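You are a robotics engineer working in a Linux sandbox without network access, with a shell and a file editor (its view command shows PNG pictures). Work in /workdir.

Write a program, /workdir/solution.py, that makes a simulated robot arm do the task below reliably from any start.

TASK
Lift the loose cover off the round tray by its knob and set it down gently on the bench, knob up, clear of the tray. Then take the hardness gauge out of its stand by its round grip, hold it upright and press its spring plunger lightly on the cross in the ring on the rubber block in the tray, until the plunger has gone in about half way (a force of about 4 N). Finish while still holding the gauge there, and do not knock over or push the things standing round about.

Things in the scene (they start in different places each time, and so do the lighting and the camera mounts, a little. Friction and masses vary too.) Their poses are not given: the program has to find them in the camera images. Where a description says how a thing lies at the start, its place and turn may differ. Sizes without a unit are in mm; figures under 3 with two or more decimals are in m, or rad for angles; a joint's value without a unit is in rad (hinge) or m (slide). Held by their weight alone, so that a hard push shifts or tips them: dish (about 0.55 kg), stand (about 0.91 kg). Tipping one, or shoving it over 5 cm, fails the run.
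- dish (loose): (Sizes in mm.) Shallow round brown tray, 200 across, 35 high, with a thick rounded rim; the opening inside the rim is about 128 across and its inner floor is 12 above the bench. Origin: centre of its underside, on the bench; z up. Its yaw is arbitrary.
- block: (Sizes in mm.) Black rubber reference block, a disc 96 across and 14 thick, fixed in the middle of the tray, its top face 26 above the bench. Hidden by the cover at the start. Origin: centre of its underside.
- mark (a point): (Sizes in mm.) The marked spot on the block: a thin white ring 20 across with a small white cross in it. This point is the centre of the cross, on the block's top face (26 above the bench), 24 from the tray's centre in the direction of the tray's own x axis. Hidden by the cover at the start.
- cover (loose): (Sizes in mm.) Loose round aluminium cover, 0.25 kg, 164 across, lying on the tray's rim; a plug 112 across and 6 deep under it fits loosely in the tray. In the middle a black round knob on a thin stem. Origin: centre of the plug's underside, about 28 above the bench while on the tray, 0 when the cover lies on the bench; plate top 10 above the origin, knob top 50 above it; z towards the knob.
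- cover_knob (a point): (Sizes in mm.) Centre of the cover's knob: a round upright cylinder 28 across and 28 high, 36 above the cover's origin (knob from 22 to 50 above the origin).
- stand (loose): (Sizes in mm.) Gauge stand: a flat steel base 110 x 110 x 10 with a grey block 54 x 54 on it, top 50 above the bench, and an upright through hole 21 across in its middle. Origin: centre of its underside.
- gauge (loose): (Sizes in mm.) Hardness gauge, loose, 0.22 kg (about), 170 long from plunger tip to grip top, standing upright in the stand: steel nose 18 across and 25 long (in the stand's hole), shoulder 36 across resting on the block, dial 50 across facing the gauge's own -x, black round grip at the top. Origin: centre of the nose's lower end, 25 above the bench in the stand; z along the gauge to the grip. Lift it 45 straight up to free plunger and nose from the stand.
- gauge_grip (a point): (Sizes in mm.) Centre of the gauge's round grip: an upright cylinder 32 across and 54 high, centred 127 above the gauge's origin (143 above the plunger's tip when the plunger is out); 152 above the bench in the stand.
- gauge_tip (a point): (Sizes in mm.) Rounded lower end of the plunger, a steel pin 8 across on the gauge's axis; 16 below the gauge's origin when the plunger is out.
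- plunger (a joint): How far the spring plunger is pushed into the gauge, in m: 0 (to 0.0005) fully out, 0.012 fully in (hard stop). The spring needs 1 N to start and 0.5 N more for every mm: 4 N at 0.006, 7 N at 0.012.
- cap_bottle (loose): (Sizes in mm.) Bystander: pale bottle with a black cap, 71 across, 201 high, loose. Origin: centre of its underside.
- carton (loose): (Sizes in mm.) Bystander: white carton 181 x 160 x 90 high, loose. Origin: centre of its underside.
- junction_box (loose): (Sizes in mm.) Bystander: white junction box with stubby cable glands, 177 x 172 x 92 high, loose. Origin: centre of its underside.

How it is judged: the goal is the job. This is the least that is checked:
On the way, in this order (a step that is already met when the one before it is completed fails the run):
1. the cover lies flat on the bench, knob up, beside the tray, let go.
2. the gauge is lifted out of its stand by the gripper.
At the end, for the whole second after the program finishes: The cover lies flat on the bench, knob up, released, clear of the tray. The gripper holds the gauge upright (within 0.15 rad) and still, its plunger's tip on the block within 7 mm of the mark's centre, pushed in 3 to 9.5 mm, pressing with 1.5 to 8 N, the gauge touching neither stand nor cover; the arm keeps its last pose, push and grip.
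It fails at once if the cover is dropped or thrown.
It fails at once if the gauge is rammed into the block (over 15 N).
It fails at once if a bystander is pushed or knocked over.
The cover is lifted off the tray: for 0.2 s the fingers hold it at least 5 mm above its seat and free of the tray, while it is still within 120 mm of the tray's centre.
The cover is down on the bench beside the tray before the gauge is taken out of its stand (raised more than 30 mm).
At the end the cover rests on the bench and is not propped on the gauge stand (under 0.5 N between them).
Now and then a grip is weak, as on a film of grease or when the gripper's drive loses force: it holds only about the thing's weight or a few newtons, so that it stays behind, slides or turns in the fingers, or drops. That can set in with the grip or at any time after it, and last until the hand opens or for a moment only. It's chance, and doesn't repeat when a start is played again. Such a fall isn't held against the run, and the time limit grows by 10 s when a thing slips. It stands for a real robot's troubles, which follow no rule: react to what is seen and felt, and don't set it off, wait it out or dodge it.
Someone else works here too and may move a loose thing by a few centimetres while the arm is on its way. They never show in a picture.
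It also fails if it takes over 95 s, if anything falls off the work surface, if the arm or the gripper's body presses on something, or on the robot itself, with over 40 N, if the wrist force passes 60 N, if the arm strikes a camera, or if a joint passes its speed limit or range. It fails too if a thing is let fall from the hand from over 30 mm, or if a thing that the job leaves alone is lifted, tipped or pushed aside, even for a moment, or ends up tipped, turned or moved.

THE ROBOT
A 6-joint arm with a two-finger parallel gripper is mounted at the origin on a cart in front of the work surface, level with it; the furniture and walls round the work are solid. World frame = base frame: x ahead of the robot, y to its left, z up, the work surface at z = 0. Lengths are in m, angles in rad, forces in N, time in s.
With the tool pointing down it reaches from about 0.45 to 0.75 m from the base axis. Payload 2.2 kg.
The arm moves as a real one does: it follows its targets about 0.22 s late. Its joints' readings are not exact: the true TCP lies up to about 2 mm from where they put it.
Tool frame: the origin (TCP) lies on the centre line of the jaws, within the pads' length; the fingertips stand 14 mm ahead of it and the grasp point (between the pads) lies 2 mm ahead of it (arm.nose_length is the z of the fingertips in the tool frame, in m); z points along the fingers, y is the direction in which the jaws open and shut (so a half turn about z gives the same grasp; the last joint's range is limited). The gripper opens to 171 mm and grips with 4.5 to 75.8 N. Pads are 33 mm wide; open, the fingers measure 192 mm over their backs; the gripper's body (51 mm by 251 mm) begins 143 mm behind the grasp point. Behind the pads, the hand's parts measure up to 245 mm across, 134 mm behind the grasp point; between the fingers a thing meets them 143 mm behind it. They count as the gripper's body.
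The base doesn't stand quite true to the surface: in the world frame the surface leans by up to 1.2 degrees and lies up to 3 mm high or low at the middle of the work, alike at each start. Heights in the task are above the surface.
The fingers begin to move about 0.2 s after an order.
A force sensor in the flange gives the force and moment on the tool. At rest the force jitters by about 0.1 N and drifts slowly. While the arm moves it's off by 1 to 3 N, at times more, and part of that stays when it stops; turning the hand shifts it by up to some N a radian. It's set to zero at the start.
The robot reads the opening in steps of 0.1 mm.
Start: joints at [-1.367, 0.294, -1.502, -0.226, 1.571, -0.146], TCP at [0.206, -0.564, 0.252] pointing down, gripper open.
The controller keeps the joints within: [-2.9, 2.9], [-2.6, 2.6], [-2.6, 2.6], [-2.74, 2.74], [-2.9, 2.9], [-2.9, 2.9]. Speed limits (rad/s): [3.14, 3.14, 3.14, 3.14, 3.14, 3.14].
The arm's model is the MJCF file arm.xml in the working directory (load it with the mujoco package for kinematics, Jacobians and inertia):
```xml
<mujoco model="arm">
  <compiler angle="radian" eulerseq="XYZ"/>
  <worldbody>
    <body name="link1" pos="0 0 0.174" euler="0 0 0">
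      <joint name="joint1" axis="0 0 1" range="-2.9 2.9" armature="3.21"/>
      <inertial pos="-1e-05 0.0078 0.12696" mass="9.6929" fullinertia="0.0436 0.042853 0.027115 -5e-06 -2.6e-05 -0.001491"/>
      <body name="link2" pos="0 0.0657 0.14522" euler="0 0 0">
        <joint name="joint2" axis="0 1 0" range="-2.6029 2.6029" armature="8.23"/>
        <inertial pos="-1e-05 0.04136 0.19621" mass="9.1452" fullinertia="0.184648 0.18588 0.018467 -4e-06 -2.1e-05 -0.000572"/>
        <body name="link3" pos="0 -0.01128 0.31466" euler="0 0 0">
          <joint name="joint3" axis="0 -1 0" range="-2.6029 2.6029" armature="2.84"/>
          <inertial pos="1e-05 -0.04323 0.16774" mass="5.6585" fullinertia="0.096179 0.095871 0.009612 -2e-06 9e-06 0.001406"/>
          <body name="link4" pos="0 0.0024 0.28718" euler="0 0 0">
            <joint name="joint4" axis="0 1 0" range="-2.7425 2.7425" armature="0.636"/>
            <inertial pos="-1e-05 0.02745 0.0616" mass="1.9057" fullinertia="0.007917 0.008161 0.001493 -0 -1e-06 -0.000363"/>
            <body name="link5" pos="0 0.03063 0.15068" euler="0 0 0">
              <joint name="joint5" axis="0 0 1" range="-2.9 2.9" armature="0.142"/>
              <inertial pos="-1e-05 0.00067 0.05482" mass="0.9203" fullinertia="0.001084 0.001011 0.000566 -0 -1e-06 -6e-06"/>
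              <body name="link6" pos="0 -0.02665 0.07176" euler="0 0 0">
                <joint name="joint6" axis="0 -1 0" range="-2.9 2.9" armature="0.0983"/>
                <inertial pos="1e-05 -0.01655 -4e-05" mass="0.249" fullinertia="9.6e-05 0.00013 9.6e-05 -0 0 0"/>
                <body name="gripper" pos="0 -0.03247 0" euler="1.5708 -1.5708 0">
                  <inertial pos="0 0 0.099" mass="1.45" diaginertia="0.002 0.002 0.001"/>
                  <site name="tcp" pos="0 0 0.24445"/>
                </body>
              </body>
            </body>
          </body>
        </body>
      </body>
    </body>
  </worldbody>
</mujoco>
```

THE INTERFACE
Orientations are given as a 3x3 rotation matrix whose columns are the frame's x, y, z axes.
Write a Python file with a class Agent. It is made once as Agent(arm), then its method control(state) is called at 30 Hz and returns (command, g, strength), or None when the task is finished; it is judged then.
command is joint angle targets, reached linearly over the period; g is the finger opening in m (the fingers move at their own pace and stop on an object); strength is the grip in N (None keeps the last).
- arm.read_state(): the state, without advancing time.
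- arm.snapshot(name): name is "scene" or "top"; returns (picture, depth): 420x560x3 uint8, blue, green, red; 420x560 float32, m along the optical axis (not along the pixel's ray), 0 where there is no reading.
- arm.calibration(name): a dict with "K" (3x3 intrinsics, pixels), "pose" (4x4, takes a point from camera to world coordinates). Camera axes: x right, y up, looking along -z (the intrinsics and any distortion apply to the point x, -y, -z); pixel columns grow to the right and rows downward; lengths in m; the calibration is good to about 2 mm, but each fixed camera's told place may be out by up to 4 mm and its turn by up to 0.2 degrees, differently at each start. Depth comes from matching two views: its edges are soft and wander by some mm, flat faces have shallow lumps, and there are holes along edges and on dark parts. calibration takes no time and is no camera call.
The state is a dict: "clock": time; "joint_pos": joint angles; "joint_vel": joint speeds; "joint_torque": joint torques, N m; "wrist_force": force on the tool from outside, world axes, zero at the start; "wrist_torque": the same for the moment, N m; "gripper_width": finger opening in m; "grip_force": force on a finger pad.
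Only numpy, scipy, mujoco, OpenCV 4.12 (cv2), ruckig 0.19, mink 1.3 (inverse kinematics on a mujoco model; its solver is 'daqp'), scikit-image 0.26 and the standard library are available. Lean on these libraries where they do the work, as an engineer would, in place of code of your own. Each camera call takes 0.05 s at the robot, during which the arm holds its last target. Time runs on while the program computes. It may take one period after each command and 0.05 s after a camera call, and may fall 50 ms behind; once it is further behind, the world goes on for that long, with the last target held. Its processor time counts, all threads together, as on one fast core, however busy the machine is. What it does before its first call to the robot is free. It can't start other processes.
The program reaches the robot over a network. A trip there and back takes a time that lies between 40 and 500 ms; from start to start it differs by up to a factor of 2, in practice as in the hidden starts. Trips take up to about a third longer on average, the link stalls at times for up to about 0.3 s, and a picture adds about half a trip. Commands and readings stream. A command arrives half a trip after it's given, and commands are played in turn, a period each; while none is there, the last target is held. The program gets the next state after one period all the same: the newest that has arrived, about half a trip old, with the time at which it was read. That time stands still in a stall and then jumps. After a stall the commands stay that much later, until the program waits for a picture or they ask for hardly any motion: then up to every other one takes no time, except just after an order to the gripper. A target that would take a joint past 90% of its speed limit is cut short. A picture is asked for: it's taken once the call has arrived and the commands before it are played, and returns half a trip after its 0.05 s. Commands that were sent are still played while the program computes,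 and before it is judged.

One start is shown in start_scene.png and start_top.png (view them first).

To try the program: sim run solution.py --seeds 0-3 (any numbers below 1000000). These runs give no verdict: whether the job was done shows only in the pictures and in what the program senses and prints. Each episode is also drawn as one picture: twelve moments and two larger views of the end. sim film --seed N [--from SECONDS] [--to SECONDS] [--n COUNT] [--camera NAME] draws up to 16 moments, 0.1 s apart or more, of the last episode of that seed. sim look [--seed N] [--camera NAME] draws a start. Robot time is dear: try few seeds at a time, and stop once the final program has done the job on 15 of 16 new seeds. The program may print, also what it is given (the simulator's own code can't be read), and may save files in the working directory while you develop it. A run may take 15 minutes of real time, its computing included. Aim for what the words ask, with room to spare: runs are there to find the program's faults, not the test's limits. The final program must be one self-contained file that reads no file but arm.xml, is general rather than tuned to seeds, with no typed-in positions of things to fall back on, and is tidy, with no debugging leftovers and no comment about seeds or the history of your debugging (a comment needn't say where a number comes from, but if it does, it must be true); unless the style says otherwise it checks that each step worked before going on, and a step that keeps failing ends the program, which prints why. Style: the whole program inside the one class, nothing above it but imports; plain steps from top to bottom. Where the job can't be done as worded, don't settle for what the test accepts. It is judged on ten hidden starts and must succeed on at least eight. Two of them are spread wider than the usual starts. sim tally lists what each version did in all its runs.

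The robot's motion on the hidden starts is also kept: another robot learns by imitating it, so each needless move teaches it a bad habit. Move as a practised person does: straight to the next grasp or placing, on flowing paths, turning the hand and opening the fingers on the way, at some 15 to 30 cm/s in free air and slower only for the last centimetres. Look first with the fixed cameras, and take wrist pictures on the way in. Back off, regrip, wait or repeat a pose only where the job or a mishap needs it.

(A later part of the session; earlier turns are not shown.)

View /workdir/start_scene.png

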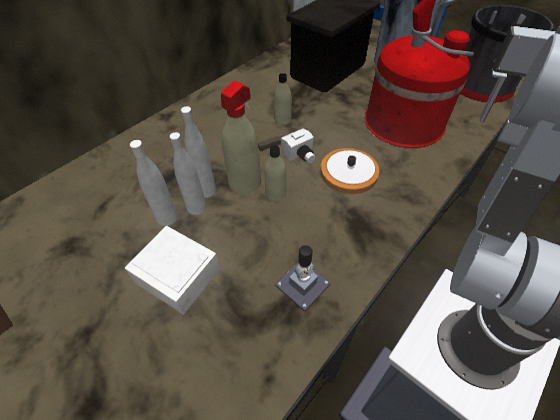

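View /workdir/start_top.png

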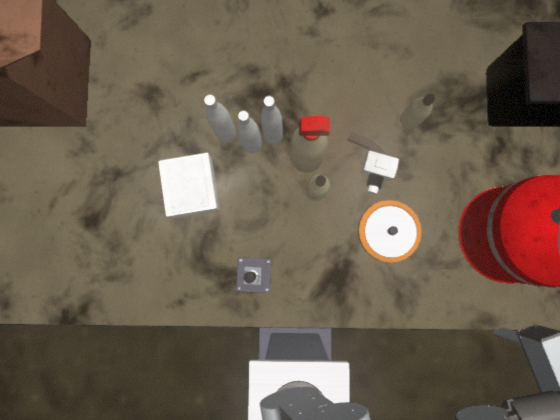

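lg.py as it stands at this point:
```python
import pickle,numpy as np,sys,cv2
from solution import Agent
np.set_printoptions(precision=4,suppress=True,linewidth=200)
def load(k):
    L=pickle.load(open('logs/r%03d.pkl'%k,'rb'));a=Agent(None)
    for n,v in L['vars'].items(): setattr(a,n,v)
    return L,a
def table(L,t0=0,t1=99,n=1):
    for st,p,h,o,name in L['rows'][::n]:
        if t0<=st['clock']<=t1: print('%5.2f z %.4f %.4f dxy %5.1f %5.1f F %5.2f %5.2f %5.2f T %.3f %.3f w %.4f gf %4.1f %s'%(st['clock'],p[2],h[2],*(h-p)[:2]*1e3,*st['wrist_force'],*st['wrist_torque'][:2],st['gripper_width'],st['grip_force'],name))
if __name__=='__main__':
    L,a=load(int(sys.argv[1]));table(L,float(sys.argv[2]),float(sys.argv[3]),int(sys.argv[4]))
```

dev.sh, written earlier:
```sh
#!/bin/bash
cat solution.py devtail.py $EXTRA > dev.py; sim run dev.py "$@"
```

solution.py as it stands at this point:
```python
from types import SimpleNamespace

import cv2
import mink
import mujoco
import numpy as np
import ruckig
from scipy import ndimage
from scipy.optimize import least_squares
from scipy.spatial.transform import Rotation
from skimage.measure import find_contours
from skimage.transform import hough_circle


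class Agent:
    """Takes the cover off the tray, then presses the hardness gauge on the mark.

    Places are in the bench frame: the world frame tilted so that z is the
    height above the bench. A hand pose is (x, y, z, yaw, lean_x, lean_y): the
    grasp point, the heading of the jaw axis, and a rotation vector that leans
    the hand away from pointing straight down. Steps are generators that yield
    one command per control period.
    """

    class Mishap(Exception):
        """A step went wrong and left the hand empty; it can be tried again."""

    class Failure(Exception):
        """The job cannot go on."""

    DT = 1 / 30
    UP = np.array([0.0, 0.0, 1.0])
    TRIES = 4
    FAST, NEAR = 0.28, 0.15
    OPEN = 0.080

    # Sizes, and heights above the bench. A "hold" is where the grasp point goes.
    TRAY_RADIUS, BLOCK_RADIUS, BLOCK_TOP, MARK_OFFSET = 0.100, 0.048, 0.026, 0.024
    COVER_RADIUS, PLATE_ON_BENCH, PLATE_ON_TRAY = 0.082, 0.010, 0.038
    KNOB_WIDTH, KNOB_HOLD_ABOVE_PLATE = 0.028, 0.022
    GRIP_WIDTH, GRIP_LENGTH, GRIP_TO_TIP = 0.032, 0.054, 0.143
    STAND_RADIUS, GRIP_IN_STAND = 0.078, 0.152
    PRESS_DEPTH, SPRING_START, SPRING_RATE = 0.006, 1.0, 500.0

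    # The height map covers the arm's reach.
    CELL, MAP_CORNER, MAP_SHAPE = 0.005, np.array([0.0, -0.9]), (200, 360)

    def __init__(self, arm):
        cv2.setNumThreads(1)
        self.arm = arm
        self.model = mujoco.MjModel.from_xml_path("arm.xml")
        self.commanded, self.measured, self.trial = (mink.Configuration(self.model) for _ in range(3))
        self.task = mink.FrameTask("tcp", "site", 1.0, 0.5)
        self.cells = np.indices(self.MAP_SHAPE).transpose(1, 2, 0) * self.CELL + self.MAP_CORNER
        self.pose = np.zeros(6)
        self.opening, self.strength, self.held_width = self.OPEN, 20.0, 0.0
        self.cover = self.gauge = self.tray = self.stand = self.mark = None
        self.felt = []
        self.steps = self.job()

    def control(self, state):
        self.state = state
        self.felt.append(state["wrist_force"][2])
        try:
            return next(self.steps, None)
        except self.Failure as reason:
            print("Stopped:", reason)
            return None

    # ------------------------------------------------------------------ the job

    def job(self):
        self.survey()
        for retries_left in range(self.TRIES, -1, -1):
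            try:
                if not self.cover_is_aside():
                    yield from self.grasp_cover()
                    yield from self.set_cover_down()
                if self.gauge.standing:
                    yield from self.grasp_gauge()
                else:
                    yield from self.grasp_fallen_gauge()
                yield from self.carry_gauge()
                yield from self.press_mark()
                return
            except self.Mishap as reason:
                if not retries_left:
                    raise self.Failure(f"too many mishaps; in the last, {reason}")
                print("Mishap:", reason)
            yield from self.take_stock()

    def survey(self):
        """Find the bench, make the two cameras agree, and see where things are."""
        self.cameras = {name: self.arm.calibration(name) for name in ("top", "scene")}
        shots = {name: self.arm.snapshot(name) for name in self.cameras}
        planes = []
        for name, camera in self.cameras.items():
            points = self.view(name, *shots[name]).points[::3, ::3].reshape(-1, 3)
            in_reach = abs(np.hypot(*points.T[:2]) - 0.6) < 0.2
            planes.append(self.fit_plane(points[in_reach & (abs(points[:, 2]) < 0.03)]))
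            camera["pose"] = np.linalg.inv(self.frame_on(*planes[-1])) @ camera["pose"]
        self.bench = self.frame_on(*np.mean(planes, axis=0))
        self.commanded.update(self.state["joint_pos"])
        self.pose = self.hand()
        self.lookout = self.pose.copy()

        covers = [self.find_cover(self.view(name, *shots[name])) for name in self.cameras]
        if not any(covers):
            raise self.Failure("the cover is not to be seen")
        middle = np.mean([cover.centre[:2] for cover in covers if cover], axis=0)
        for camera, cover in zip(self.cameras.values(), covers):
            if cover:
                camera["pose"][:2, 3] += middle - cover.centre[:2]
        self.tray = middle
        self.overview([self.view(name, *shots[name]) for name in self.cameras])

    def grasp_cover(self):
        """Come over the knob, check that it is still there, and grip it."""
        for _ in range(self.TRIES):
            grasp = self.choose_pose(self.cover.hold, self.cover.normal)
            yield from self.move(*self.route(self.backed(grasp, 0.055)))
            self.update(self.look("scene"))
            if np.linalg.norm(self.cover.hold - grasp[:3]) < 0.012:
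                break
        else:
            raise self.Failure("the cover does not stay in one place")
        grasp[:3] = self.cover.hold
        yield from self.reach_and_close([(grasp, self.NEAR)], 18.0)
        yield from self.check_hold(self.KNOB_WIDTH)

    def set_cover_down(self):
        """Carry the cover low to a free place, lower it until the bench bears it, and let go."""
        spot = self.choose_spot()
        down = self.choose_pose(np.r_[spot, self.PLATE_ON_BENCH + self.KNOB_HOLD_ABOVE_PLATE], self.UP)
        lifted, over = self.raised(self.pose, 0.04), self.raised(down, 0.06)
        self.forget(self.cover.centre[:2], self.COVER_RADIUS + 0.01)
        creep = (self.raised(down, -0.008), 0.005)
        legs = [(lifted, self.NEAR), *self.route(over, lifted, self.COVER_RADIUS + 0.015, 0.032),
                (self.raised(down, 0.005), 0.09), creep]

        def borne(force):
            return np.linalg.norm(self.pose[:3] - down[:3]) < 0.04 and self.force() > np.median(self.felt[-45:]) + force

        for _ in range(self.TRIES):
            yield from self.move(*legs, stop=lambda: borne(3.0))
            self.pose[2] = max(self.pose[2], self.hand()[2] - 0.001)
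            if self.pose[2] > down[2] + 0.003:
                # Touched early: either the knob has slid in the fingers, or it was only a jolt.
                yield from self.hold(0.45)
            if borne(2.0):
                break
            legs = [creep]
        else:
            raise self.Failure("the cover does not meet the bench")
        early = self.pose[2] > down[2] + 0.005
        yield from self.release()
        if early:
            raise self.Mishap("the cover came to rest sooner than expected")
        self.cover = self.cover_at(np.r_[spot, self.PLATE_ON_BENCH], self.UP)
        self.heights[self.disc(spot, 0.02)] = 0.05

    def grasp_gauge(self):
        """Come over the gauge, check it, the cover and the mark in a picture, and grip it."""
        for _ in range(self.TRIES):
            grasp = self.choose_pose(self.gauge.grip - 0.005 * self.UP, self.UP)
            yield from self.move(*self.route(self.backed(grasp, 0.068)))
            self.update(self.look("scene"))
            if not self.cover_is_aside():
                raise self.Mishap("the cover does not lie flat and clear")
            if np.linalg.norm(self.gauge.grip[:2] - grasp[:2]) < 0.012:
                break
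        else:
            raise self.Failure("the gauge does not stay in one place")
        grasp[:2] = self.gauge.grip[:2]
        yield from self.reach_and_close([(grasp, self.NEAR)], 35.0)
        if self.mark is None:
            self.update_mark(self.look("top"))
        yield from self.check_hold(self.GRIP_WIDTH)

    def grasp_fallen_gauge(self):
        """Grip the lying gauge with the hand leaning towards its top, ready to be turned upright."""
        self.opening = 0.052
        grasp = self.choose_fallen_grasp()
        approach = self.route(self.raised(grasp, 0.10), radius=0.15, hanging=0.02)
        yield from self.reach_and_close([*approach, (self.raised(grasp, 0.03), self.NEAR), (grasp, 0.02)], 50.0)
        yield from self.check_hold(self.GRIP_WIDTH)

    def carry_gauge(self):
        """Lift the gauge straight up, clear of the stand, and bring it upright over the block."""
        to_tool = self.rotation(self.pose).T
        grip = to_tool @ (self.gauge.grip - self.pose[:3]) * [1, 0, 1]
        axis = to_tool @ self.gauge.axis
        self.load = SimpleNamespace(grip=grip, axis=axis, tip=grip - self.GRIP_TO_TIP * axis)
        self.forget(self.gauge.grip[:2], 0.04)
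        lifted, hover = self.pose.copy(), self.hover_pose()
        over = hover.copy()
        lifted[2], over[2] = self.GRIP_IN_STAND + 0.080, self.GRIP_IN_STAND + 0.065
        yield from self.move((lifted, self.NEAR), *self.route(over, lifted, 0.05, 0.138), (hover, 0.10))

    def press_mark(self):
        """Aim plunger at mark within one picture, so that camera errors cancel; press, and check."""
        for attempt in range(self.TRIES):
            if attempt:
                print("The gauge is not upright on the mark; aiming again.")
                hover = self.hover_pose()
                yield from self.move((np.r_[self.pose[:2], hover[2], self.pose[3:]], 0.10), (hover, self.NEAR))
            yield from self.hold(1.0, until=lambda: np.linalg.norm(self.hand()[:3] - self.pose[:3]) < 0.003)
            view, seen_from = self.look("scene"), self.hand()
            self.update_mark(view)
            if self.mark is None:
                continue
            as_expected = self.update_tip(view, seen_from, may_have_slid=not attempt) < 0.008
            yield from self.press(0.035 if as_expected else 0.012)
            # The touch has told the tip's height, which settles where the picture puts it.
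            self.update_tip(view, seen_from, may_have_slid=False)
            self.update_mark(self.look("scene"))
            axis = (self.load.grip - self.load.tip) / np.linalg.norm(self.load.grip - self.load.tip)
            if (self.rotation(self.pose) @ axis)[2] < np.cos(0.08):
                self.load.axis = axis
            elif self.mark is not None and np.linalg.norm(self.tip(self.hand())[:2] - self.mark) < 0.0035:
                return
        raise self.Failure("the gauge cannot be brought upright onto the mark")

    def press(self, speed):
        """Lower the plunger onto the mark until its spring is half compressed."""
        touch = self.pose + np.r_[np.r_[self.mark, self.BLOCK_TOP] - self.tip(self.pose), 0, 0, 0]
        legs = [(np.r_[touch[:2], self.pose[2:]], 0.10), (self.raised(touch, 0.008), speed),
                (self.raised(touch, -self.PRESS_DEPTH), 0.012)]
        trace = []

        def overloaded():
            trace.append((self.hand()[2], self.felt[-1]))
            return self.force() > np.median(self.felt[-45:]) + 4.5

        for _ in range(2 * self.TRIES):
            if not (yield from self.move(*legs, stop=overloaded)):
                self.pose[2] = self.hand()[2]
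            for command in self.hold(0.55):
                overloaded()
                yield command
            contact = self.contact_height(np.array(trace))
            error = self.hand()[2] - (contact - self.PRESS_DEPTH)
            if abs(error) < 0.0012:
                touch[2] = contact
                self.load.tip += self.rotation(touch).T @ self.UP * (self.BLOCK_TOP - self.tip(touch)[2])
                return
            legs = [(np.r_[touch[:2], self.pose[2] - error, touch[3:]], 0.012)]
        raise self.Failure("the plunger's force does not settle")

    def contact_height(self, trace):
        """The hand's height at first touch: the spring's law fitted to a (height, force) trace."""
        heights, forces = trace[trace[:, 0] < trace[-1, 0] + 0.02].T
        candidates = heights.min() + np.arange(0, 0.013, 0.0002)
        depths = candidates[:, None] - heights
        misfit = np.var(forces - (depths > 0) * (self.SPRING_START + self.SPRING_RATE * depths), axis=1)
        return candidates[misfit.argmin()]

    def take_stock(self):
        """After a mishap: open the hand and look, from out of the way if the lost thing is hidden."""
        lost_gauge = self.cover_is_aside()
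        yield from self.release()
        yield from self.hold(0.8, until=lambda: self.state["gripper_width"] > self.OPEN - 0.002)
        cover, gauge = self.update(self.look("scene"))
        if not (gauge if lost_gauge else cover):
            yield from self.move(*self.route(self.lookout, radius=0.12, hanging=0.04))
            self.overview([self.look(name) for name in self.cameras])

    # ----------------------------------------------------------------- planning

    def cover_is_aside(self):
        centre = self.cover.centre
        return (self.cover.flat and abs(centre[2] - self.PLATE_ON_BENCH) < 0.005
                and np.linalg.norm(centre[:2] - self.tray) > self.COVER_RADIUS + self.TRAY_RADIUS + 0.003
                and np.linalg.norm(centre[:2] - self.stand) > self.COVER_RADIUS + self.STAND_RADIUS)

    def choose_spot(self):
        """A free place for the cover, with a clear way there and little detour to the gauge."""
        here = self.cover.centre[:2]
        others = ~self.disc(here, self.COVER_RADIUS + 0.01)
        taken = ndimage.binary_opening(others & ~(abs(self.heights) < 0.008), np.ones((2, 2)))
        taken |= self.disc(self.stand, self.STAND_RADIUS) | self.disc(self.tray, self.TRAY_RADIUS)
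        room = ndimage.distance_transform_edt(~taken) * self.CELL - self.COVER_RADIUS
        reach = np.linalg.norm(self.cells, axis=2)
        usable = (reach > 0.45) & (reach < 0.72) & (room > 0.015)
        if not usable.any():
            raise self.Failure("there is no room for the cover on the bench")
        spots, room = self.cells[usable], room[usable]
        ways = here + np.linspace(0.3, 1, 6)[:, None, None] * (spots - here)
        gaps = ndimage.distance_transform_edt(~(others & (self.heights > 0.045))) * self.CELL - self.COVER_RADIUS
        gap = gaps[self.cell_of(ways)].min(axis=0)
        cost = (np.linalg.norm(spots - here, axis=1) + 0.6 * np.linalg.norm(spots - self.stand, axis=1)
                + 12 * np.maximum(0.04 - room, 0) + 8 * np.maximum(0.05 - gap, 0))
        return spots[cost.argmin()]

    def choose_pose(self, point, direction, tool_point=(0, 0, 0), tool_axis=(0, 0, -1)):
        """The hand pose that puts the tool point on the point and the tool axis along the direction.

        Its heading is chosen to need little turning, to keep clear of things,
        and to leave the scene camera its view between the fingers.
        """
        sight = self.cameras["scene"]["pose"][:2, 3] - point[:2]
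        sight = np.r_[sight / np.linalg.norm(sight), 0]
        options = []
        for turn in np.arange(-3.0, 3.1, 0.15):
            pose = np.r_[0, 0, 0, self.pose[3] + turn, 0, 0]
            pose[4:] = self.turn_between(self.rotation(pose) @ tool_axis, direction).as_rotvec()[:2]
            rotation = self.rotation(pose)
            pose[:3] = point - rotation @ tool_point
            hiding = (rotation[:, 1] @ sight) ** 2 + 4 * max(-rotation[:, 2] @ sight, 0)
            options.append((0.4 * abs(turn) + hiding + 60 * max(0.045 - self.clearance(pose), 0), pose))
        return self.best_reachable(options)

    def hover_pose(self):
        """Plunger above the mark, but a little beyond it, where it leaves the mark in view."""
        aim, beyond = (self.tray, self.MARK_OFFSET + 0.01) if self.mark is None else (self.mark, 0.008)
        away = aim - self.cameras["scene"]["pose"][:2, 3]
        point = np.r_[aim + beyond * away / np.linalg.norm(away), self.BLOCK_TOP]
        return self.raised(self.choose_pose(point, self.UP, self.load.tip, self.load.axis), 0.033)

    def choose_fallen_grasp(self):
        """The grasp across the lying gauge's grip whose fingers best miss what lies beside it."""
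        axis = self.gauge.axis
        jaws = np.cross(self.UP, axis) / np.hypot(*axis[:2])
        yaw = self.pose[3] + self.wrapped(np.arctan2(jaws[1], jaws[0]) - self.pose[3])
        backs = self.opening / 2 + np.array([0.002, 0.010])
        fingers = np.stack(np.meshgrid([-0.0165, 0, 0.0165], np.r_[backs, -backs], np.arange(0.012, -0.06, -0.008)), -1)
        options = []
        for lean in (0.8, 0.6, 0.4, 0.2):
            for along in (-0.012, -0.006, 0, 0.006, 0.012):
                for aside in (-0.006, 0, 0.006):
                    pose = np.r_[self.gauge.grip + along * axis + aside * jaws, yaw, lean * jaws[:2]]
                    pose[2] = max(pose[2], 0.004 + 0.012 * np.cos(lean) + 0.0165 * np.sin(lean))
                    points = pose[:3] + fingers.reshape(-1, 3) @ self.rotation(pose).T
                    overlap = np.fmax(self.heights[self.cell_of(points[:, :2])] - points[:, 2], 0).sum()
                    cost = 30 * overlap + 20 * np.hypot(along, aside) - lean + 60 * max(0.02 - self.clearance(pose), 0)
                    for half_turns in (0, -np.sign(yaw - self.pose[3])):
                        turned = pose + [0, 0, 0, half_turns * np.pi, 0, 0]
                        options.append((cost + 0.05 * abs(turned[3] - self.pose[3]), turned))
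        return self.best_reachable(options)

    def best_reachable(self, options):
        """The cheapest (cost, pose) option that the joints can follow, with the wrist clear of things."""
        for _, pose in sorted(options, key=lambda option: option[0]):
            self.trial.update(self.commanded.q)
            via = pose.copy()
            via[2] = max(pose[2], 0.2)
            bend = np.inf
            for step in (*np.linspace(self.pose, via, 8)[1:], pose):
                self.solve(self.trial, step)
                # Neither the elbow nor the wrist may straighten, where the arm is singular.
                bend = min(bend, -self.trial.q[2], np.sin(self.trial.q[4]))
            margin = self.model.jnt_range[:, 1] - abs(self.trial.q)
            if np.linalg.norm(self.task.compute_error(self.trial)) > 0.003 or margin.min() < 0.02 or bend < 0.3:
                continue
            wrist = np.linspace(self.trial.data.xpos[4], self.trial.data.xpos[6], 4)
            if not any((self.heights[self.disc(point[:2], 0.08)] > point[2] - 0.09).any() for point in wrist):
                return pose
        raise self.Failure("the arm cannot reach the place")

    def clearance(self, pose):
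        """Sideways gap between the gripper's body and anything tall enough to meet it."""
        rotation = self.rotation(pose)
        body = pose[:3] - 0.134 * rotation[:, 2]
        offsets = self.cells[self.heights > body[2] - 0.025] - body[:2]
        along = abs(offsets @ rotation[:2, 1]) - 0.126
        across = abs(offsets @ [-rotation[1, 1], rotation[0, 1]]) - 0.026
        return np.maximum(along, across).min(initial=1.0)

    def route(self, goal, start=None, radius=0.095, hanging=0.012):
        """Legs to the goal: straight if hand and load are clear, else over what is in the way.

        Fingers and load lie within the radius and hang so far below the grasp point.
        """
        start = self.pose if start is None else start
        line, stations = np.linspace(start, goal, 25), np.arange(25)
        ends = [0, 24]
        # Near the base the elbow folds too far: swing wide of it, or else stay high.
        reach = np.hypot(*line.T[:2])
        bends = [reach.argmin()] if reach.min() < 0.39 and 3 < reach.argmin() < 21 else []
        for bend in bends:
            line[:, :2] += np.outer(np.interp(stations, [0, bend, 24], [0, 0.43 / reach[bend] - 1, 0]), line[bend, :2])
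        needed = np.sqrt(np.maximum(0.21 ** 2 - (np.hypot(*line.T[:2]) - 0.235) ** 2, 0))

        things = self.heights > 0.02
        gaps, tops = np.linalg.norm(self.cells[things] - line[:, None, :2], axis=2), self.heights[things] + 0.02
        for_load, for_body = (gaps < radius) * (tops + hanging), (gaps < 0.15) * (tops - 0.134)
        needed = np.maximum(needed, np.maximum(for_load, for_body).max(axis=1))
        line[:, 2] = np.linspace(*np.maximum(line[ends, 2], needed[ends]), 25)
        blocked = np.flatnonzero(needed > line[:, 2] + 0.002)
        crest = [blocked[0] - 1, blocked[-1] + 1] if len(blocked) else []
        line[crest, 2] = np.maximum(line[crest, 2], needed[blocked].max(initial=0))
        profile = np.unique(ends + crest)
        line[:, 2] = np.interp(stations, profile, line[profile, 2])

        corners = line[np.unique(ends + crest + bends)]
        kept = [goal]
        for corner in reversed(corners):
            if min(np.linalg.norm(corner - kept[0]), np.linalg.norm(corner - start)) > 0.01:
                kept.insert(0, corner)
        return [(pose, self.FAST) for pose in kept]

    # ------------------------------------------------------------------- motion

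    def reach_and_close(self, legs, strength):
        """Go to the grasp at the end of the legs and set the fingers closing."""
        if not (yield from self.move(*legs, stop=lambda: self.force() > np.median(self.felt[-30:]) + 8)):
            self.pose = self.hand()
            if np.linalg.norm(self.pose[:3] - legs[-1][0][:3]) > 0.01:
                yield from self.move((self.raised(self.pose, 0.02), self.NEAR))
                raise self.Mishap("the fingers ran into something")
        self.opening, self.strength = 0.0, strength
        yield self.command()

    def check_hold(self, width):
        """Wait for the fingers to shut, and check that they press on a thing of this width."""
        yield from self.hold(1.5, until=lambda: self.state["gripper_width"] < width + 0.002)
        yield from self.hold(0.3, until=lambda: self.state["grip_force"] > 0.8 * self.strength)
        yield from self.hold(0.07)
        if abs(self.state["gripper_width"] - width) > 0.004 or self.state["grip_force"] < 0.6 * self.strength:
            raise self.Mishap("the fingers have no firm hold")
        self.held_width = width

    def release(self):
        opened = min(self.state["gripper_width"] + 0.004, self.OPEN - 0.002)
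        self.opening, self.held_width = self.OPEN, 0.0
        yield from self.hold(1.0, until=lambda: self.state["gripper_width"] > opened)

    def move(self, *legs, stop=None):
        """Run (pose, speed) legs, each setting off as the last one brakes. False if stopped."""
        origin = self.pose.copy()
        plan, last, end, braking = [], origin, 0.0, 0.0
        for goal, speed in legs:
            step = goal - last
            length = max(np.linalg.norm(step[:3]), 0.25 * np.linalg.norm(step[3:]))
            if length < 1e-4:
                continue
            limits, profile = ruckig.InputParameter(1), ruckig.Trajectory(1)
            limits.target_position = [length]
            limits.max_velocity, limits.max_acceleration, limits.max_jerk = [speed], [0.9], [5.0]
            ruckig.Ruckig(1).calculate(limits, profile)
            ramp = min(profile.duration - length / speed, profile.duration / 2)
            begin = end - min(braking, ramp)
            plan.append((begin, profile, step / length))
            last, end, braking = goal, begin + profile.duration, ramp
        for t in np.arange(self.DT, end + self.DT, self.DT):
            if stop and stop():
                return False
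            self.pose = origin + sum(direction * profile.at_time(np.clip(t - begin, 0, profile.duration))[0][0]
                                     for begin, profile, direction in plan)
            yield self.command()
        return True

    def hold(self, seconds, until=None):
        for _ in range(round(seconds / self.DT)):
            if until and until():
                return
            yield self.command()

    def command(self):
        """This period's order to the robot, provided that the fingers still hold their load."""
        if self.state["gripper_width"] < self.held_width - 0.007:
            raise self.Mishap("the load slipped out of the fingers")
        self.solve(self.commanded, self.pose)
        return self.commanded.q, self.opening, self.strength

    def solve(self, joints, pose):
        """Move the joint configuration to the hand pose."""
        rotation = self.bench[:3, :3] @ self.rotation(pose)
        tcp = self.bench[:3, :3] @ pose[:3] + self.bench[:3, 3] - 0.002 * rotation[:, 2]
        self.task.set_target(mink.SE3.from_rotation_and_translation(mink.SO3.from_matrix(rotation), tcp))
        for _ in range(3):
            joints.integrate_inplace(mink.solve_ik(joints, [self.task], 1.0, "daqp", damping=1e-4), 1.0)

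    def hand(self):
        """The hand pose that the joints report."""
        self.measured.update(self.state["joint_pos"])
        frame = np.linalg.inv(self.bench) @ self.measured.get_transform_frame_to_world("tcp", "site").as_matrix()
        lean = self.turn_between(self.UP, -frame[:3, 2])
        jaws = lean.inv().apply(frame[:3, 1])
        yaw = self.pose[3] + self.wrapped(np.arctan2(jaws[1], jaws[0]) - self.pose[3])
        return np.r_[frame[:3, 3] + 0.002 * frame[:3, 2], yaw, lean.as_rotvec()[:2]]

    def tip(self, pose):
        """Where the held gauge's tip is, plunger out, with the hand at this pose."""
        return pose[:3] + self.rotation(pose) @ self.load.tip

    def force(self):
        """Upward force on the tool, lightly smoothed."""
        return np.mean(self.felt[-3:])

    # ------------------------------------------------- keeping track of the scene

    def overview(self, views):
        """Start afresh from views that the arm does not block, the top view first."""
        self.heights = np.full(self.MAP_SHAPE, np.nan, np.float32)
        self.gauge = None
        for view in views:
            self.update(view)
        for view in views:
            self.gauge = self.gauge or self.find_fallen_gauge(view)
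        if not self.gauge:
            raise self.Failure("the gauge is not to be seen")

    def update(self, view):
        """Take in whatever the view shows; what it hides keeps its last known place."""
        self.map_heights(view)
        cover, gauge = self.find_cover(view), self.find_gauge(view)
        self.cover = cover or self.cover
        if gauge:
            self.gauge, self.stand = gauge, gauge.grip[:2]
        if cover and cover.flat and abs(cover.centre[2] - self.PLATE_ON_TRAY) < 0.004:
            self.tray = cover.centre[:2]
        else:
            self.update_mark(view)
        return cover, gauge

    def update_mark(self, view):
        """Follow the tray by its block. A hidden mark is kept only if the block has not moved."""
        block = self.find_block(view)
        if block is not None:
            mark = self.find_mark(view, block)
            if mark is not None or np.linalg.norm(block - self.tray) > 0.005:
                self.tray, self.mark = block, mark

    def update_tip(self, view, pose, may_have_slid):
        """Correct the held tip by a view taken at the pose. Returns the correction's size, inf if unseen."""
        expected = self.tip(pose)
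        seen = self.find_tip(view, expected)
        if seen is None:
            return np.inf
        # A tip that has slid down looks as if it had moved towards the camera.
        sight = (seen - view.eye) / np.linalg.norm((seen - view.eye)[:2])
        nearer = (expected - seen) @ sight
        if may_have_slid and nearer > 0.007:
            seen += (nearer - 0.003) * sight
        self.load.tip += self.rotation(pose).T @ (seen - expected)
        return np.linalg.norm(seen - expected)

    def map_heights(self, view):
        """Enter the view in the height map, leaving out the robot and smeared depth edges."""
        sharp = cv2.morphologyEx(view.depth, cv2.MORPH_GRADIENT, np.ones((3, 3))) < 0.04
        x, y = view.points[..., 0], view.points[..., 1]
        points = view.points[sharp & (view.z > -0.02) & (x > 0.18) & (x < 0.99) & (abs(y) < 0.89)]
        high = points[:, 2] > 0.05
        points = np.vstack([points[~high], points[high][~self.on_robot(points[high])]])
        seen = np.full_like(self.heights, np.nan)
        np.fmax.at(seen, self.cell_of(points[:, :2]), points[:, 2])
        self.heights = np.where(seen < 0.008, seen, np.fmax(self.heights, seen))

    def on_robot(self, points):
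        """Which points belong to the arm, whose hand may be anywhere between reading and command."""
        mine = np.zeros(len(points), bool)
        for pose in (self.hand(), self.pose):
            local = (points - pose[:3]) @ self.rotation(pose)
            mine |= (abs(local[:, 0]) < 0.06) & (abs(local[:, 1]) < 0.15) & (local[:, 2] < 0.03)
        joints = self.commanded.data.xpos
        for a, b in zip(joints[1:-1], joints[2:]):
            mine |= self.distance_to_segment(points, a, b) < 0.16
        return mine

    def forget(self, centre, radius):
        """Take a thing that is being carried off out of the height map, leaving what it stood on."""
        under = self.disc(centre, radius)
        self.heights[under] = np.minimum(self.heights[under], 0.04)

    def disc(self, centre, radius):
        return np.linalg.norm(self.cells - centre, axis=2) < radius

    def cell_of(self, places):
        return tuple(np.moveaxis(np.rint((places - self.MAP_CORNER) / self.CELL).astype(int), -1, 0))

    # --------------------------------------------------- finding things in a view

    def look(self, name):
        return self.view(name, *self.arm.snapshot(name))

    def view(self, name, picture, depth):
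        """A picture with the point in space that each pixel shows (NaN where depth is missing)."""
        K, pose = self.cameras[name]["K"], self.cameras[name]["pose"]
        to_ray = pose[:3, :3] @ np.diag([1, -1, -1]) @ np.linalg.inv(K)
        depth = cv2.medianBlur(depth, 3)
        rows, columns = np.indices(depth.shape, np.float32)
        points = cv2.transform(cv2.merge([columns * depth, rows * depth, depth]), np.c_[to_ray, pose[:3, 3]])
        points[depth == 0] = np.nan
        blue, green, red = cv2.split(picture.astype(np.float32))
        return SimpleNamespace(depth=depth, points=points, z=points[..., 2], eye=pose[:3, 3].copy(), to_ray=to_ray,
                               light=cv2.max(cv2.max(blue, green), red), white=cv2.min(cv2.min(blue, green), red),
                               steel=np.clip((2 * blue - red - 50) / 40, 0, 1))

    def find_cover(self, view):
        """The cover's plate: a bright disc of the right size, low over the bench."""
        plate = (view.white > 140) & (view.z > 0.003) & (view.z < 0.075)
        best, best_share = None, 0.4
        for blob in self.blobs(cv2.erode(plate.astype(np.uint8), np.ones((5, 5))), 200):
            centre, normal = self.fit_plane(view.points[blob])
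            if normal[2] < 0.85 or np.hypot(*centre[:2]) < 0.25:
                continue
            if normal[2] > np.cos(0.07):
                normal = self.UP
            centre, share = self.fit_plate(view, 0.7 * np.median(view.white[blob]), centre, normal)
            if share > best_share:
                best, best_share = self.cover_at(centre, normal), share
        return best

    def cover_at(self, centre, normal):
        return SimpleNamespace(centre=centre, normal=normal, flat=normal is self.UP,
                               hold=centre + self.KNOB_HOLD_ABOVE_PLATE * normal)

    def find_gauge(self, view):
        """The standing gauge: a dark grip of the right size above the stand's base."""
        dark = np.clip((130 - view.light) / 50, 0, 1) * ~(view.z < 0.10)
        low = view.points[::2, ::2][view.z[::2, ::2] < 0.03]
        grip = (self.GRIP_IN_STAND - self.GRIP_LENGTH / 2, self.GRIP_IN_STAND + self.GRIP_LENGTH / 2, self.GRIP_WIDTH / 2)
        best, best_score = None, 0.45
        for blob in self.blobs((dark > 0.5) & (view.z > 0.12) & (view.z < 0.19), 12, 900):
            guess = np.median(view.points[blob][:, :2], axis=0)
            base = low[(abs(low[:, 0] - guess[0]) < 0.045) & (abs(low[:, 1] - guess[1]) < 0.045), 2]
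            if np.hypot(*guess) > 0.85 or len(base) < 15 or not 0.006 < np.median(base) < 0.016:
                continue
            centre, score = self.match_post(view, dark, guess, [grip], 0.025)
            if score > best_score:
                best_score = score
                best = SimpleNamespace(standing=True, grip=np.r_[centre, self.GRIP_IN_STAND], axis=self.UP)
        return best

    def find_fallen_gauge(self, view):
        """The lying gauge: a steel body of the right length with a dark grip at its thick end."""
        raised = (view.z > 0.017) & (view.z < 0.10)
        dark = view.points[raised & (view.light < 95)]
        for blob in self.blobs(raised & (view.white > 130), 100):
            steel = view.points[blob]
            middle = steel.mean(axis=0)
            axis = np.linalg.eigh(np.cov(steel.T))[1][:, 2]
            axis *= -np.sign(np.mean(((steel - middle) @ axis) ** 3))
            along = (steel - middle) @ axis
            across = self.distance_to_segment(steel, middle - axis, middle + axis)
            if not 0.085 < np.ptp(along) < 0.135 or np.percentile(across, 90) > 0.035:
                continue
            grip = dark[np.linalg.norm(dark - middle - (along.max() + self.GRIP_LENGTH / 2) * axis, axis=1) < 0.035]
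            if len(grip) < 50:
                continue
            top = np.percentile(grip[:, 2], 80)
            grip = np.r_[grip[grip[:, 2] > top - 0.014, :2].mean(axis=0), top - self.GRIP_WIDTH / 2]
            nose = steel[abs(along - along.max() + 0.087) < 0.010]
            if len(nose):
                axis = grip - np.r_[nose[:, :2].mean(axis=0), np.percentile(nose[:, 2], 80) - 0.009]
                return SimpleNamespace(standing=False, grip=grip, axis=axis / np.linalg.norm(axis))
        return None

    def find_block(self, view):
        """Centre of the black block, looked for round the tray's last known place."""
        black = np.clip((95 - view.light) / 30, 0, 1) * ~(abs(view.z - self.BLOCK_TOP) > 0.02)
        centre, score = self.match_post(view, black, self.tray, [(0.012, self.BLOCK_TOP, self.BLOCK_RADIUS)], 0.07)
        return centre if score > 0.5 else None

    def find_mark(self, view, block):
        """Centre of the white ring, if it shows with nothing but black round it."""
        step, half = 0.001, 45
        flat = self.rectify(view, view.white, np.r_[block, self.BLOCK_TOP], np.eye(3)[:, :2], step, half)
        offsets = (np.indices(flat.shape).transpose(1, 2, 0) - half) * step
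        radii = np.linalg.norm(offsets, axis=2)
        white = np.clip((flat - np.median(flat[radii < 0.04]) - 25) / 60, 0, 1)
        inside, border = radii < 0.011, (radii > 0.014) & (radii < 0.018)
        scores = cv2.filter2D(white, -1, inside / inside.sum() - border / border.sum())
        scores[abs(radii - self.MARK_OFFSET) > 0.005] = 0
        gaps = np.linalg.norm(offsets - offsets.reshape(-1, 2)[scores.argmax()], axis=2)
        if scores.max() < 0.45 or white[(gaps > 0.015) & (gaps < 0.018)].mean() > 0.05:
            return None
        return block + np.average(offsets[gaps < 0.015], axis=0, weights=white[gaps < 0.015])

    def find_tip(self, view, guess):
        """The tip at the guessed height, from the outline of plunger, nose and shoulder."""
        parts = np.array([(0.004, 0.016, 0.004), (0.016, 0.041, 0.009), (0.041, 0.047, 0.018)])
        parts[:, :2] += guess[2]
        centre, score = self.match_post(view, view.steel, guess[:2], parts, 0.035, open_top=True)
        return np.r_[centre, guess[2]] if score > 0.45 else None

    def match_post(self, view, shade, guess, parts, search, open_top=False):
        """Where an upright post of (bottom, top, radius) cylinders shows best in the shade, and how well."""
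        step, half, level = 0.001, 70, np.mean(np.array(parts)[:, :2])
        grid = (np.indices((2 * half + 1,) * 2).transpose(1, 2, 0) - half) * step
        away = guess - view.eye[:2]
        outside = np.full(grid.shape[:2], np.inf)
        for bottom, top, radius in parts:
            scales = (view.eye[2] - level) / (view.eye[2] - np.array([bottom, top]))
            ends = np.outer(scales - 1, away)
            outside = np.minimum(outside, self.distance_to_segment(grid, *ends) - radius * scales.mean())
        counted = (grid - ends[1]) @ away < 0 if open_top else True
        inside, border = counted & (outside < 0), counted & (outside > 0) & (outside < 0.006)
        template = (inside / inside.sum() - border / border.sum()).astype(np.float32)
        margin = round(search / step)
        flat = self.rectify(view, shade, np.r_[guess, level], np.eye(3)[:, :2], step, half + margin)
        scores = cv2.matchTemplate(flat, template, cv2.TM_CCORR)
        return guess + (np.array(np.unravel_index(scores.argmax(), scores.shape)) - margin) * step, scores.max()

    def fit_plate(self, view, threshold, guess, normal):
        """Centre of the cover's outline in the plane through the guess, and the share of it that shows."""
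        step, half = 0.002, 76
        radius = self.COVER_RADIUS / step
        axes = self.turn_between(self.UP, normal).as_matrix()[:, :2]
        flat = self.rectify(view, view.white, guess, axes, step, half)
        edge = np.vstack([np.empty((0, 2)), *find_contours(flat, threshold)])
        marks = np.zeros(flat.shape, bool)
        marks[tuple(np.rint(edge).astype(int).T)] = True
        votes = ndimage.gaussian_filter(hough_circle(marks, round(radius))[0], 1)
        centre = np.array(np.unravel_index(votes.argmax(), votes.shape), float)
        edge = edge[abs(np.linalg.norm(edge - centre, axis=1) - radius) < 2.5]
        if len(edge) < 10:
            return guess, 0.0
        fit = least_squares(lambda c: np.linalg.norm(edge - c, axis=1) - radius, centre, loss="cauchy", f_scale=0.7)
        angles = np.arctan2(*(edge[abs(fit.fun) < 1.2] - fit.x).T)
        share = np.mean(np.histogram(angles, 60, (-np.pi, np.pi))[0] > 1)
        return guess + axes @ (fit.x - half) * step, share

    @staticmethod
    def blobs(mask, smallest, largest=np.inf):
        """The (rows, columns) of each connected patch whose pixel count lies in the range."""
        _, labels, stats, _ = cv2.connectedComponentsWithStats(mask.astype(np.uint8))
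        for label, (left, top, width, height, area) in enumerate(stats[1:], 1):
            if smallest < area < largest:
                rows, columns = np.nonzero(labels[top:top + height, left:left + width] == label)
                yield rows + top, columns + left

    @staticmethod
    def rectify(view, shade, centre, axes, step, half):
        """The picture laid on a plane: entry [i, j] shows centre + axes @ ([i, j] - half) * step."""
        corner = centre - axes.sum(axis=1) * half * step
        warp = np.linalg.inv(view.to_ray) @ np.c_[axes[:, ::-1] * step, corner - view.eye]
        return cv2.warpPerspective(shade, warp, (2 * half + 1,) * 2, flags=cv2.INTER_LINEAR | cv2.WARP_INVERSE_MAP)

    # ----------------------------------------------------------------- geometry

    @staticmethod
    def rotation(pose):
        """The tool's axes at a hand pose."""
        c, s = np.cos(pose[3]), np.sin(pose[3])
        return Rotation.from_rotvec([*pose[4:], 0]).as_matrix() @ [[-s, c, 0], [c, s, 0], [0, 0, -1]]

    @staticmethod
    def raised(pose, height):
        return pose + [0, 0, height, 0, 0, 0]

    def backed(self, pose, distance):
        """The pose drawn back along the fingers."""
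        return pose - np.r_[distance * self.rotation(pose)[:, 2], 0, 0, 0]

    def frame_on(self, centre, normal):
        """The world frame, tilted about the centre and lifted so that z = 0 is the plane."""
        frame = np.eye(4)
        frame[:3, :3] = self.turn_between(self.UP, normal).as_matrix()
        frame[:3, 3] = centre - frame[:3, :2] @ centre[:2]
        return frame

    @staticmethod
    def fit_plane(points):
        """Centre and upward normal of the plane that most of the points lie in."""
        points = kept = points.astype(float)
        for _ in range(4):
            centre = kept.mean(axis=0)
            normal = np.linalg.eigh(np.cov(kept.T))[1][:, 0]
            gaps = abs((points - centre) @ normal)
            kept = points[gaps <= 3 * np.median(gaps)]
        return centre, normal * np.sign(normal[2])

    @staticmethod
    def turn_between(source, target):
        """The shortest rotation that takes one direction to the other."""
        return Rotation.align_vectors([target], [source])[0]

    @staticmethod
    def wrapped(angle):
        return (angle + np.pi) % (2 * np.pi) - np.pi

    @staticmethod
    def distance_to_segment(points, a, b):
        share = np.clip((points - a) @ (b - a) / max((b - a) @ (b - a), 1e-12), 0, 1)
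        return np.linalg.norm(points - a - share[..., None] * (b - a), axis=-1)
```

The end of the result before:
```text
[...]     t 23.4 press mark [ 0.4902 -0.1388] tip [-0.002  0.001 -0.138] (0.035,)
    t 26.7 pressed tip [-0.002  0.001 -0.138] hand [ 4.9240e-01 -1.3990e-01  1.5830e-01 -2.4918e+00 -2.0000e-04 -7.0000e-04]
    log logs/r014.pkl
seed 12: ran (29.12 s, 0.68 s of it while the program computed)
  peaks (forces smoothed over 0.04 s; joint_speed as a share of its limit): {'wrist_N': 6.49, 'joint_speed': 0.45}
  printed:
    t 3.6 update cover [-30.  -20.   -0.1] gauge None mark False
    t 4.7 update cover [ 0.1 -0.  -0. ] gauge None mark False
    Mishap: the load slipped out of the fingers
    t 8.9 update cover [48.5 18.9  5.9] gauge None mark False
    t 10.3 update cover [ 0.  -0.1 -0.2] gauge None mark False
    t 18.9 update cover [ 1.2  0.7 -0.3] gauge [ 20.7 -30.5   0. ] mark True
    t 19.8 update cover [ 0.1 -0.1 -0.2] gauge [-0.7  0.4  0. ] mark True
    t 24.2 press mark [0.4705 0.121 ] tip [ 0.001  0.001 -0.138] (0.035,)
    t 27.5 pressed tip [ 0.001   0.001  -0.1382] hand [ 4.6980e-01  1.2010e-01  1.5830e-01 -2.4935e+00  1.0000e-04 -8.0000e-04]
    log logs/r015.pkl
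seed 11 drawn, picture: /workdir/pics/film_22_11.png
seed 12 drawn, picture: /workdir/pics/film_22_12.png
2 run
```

```bash
cd /workdir; sed -i 's/best, best_score = None, 0.45/best, best_score = None, 0.54/' solution.py
cat > chk.py <<'E'
from lg import *
for k in map(int,sys.argv[1:]):
    L,a=load(k);R=L['rows']
    P=[r for r in R if 'press_mark/press' in r[4]]
    if not P: print(k,'no press');continue
    z=np.array([r[2][2] for r in P]);f=np.array([r[0]['wrist_force'][2] for r in P]);ze=z[-1]
    free=f[(z>ze+.009)&(z<ze+.02)].mean();end=f[-6:].mean()
    C=[r[0]['wrist_force'][2] for r in R if 'set_cover' in r[4]]
    n,p,st,i=L['pics'][-1];a.state=st
    cov=[c for c in (a.find_cover(a.view(n,*p)) for n,p,_,_ in L['pics'][3:]) if c]
    gf=[r[0]['grip_force'] for r in R if 'carry_g' in r[4] or 'press' in r[4]];gc=[r[0]['grip_force'] for r in R if 'set_cover_down/move' in r[4]]
    print(k,'tray',a.tray.round(2),'stand',a.stand.round(2),'press N %.1f'%(end-free),'geom depth %.1f'%((.164-ze)*1e3),'setdown N %.1f'%(max(C)-np.median(C)),
      'cover z/gap',cov and (round(cov[-1].centre[2]*1e3,1).item(),round((np.linalg.norm(cov[-1].centre[:2]-a.tray)-.182)*1e3)),'min grip %.0f %.0f'%(min(gc),min(gf)),'npics',len(L['pics']))
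E
./dev.sh --seeds 100-103 | grep -v drawn; ./dev.sh --seeds 104-107 | grep -v drawn; python chk.py $(seq 16 23); python plot.py $(seq 16 23)
```

View /workdir/m0.png

```text
seed 100: ran (20.75 s, 0.3 s of it while the program computed)
  peaks (forces smoothed over 0.04 s; joint_speed as a share of its limit): {'wrist_N': 6.69, 'joint_speed': 0.3}
  printed:
    t 3.8 update cover [ 0.1 -0.2 -0.2] gauge None mark False
    t 11.5 update cover [ 0.  -2.3  0.2] gauge [0.5 0.3 0. ] mark True
    t 16.3 press mark [0.3883 0.1721] tip [-0.     0.002 -0.138] (0.035,)
    t 19.2 pressed tip [-0.      0.002  -0.1381] hand [ 3.8860e-01  1.7010e-01  1.5850e-01 -2.4918e+00  2.0000e-04 -1.0000e-03]
    log logs/r017.pkl
seed 101: ran (20.48 s, 0.27 s of it while the program computed)
  peaks (forces smoothed over 0.04 s; joint_speed as a share of its limit): {'wrist_N': 5.39, 'joint_speed': 0.22}
  printed:
    t 2.8 update cover [ 0.2 -0.2 -0.2] gauge [-0.3 -0.2  0. ] mark False
    t 11.4 update cover None gauge [-0.8 -0.4  0. ] mark True
    t 16.0 press mark [ 0.4761 -0.1219] tip [ 0.003 -0.002 -0.138] (0.035,)
    t 19.0 pressed tip [ 0.003  -0.002  -0.1375] hand [ 4.7330e-01 -1.1990e-01  1.5830e-01 -2.6418e+00 -2.0000e-04 -7.0000e-04]
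    log logs/r016.pkl
seed 102: ran (22.81 s, 0.31 s of it while the program computed)
  peaks (forces smoothed over 0.04 s; joint_speed as a share of its limit): {'wrist_N': 7.23, 'joint_speed': 0.28}
  printed:
    t 4.4 update cover [-0.   0.   0.3] gauge [-0.4 -0.8  0. ] mark False
    t 12.3 update cover [ 4.6  0.1 -0.1] gauge [-0. -1.  0.] mark True
    t 17.6 press mark [0.3524 0.265 ] tip [ 0.001  0.005 -0.138] (0.035,)
    t 21.3 pressed tip [ 0.001  0.005 -0.137] hand [ 3.5150e-01  2.6010e-01  1.5670e-01 -2.6418e+00  2.0000e-04 -4.0000e-04]
    log logs/r018.pkl
seed 103: ran (22.93 s, 0.31 s of it while the program computed)
  peaks (forces smoothed over 0.04 s; joint_speed as a share of its limit): {'wrist_N': 6.4, 'joint_speed': 0.42}
  printed:
    t 3.1 update cover [-0.3  0.3  0.4] gauge [-0.3 -0.6  0. ] mark False
    t 13.4 update cover None gauge [0.  0.2 0. ] mark True
    t 18.4 press mark [ 0.4841 -0.0464] tip [-0.001  0.002 -0.138] (0.035,)
    t 21.4 pressed tip [-0.001   0.002  -0.1386] hand [ 4.8540e-01 -4.8400e-02  1.5830e-01 -2.4918e+00 -2.0000e-04 -7.0000e-04]
    log logs/r019.pkl
4 run
seed 104: ran (20.57 s, 0.27 s of it while the program computed)
  peaks (forces smoothed over 0.04 s; joint_speed as a share of its limit): {'wrist_N': 8.01, 'joint_speed': 0.23}
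  printed:
    t 3.1 update cover [-0.2  0.4  0.1] gauge [ 0.3 -0.8  0. ] mark False
    t 11.4 update cover None gauge [-0.8 -0.1  0. ] mark False
    t 16.1 press mark [ 0.5844 -0.1395] tip [-0.    -0.001 -0.138] (0.035,)
    t 19.1 pressed tip [-0.     -0.001  -0.1375] hand [ 5.8470e-01 -1.3860e-01  1.5840e-01 -2.7916e+00 -2.0000e-04 -9.0000e-04]
    log logs/r022.pkl
seed 105: ran (20.63 s, 0.24 s of it while the program computed)
  peaks (forces smoothed over 0.04 s; joint_speed as a share of its limit): {'wrist_N': 5.43, 'joint_speed': 0.22}
  printed:
    t 3.7 update cover [-0.3  0.3  0.2] gauge None mark False
    t 11.7 update cover [3.6 3.3 0.2] gauge [0.1 0.5 0. ] mark True
    t 16.2 press mark [0.4829 0.1045] tip [ 0.001  0.004 -0.138] (0.035,)
    t 19.1 pressed tip [ 0.001   0.004  -0.1374] hand [ 4.8220e-01  1.0050e-01  1.5830e-01 -2.6418e+00 -0.0000e+00 -7.0000e-04]
    log logs/r021.pkl
seed 106: ran (20.76 s, 0.35 s of it while the program computed)
  peaks (forces smoothed over 0.04 s; joint_speed as a share of its limit): {'wrist_N': 5.72, 'joint_speed': 0.2}
  printed:
    t 2.9 update cover [-0.2  0.1  0.1] gauge [-0.2 -0.2  0. ] mark False
    t 11.6 update cover None gauge [0.4 0.2 0. ] mark True
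    t 16.0 press mark [ 0.4658 -0.1269] tip [-0.002  0.003 -0.138] (0.035,)
    t 19.0 pressed tip [-0.002   0.003  -0.1378] hand [ 4.6810e-01 -1.3000e-01  1.5840e-01 -2.6417e+00 -3.0000e-04 -7.0000e-04]
    log logs/r020.pkl
seed 107: ran (22.07 s, 0.22 s of it while the program computed)
  peaks (forces smoothed over 0.04 s; joint_speed as a share of its limit): {'wrist_N': 5.14, 'joint_speed': 0.22}
  printed:
    t 4.2 update cover [-0.1 -0.1 -0. ] gauge None mark False
    t 12.2 update cover [ 0.6 -1.3 -0.1] gauge [ 0.4 -0.1  0. ] mark True
    t 17.7 press mark [0.503  0.3083] tip [-0.004  0.003 -0.138] (0.035,)
    t 20.6 pressed tip [-0.004   0.003  -0.1392] hand [ 5.0720e-01  3.0540e-01  1.5860e-01 -2.3418e+00  3.0000e-04 -8.0000e-04]
    log logs/r023.pkl
4 run
16 tray [ 0.46 -0.14] stand [0.51 0.16] press N 3.6 geom depth 5.7 setdown N 8.4 cover z/gap (10.3, 44) min grip 18 35 npics 6
17 tray [0.4  0.15] stand [ 0.5  -0.21] press N 3.1 geom depth 5.5 setdown N 9.7 cover z/gap (10.2, 47) min grip 18 35 npics 6
18 tray [0.36 0.24] stand [ 0.46 -0.23] press N 4.2 geom depth 7.2 setdown N 9.3 cover z/gap (9.9, 55) min grip 18 35 npics 6
19 tray [ 0.5  -0.07] stand [0.52 0.28] press N 3.9 geom depth 5.6 setdown N 8.6 cover z/gap (9.9, 43) min grip 18 35 npics 6
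20 tray [ 0.48 -0.14] stand [0.51 0.13] press N 3.6 geom depth 5.6 setdown N 8.8 cover z/gap (9.6, 42) min grip 18 35 npics 6
21 tray [0.51 0.11] stand [ 0.44 -0.13] press N 3.1 geom depth 5.6 setdown N 7.6 cover z/gap (10.2, 45) min grip 18 35 npics 6
22 tray [ 0.59 -0.12] stand [0.4  0.17] press N 3.4 geom depth 5.5 setdown N 11.4 cover z/gap (9.9, 42) min grip 18 35 npics 7
23 tray [0.5  0.28] stand [ 0.39 -0.29] press N 4.2 geom depth 5.4 setdown N 7.3 cover z/gap (9.5, 49) min grip 18 35 npics 6
```

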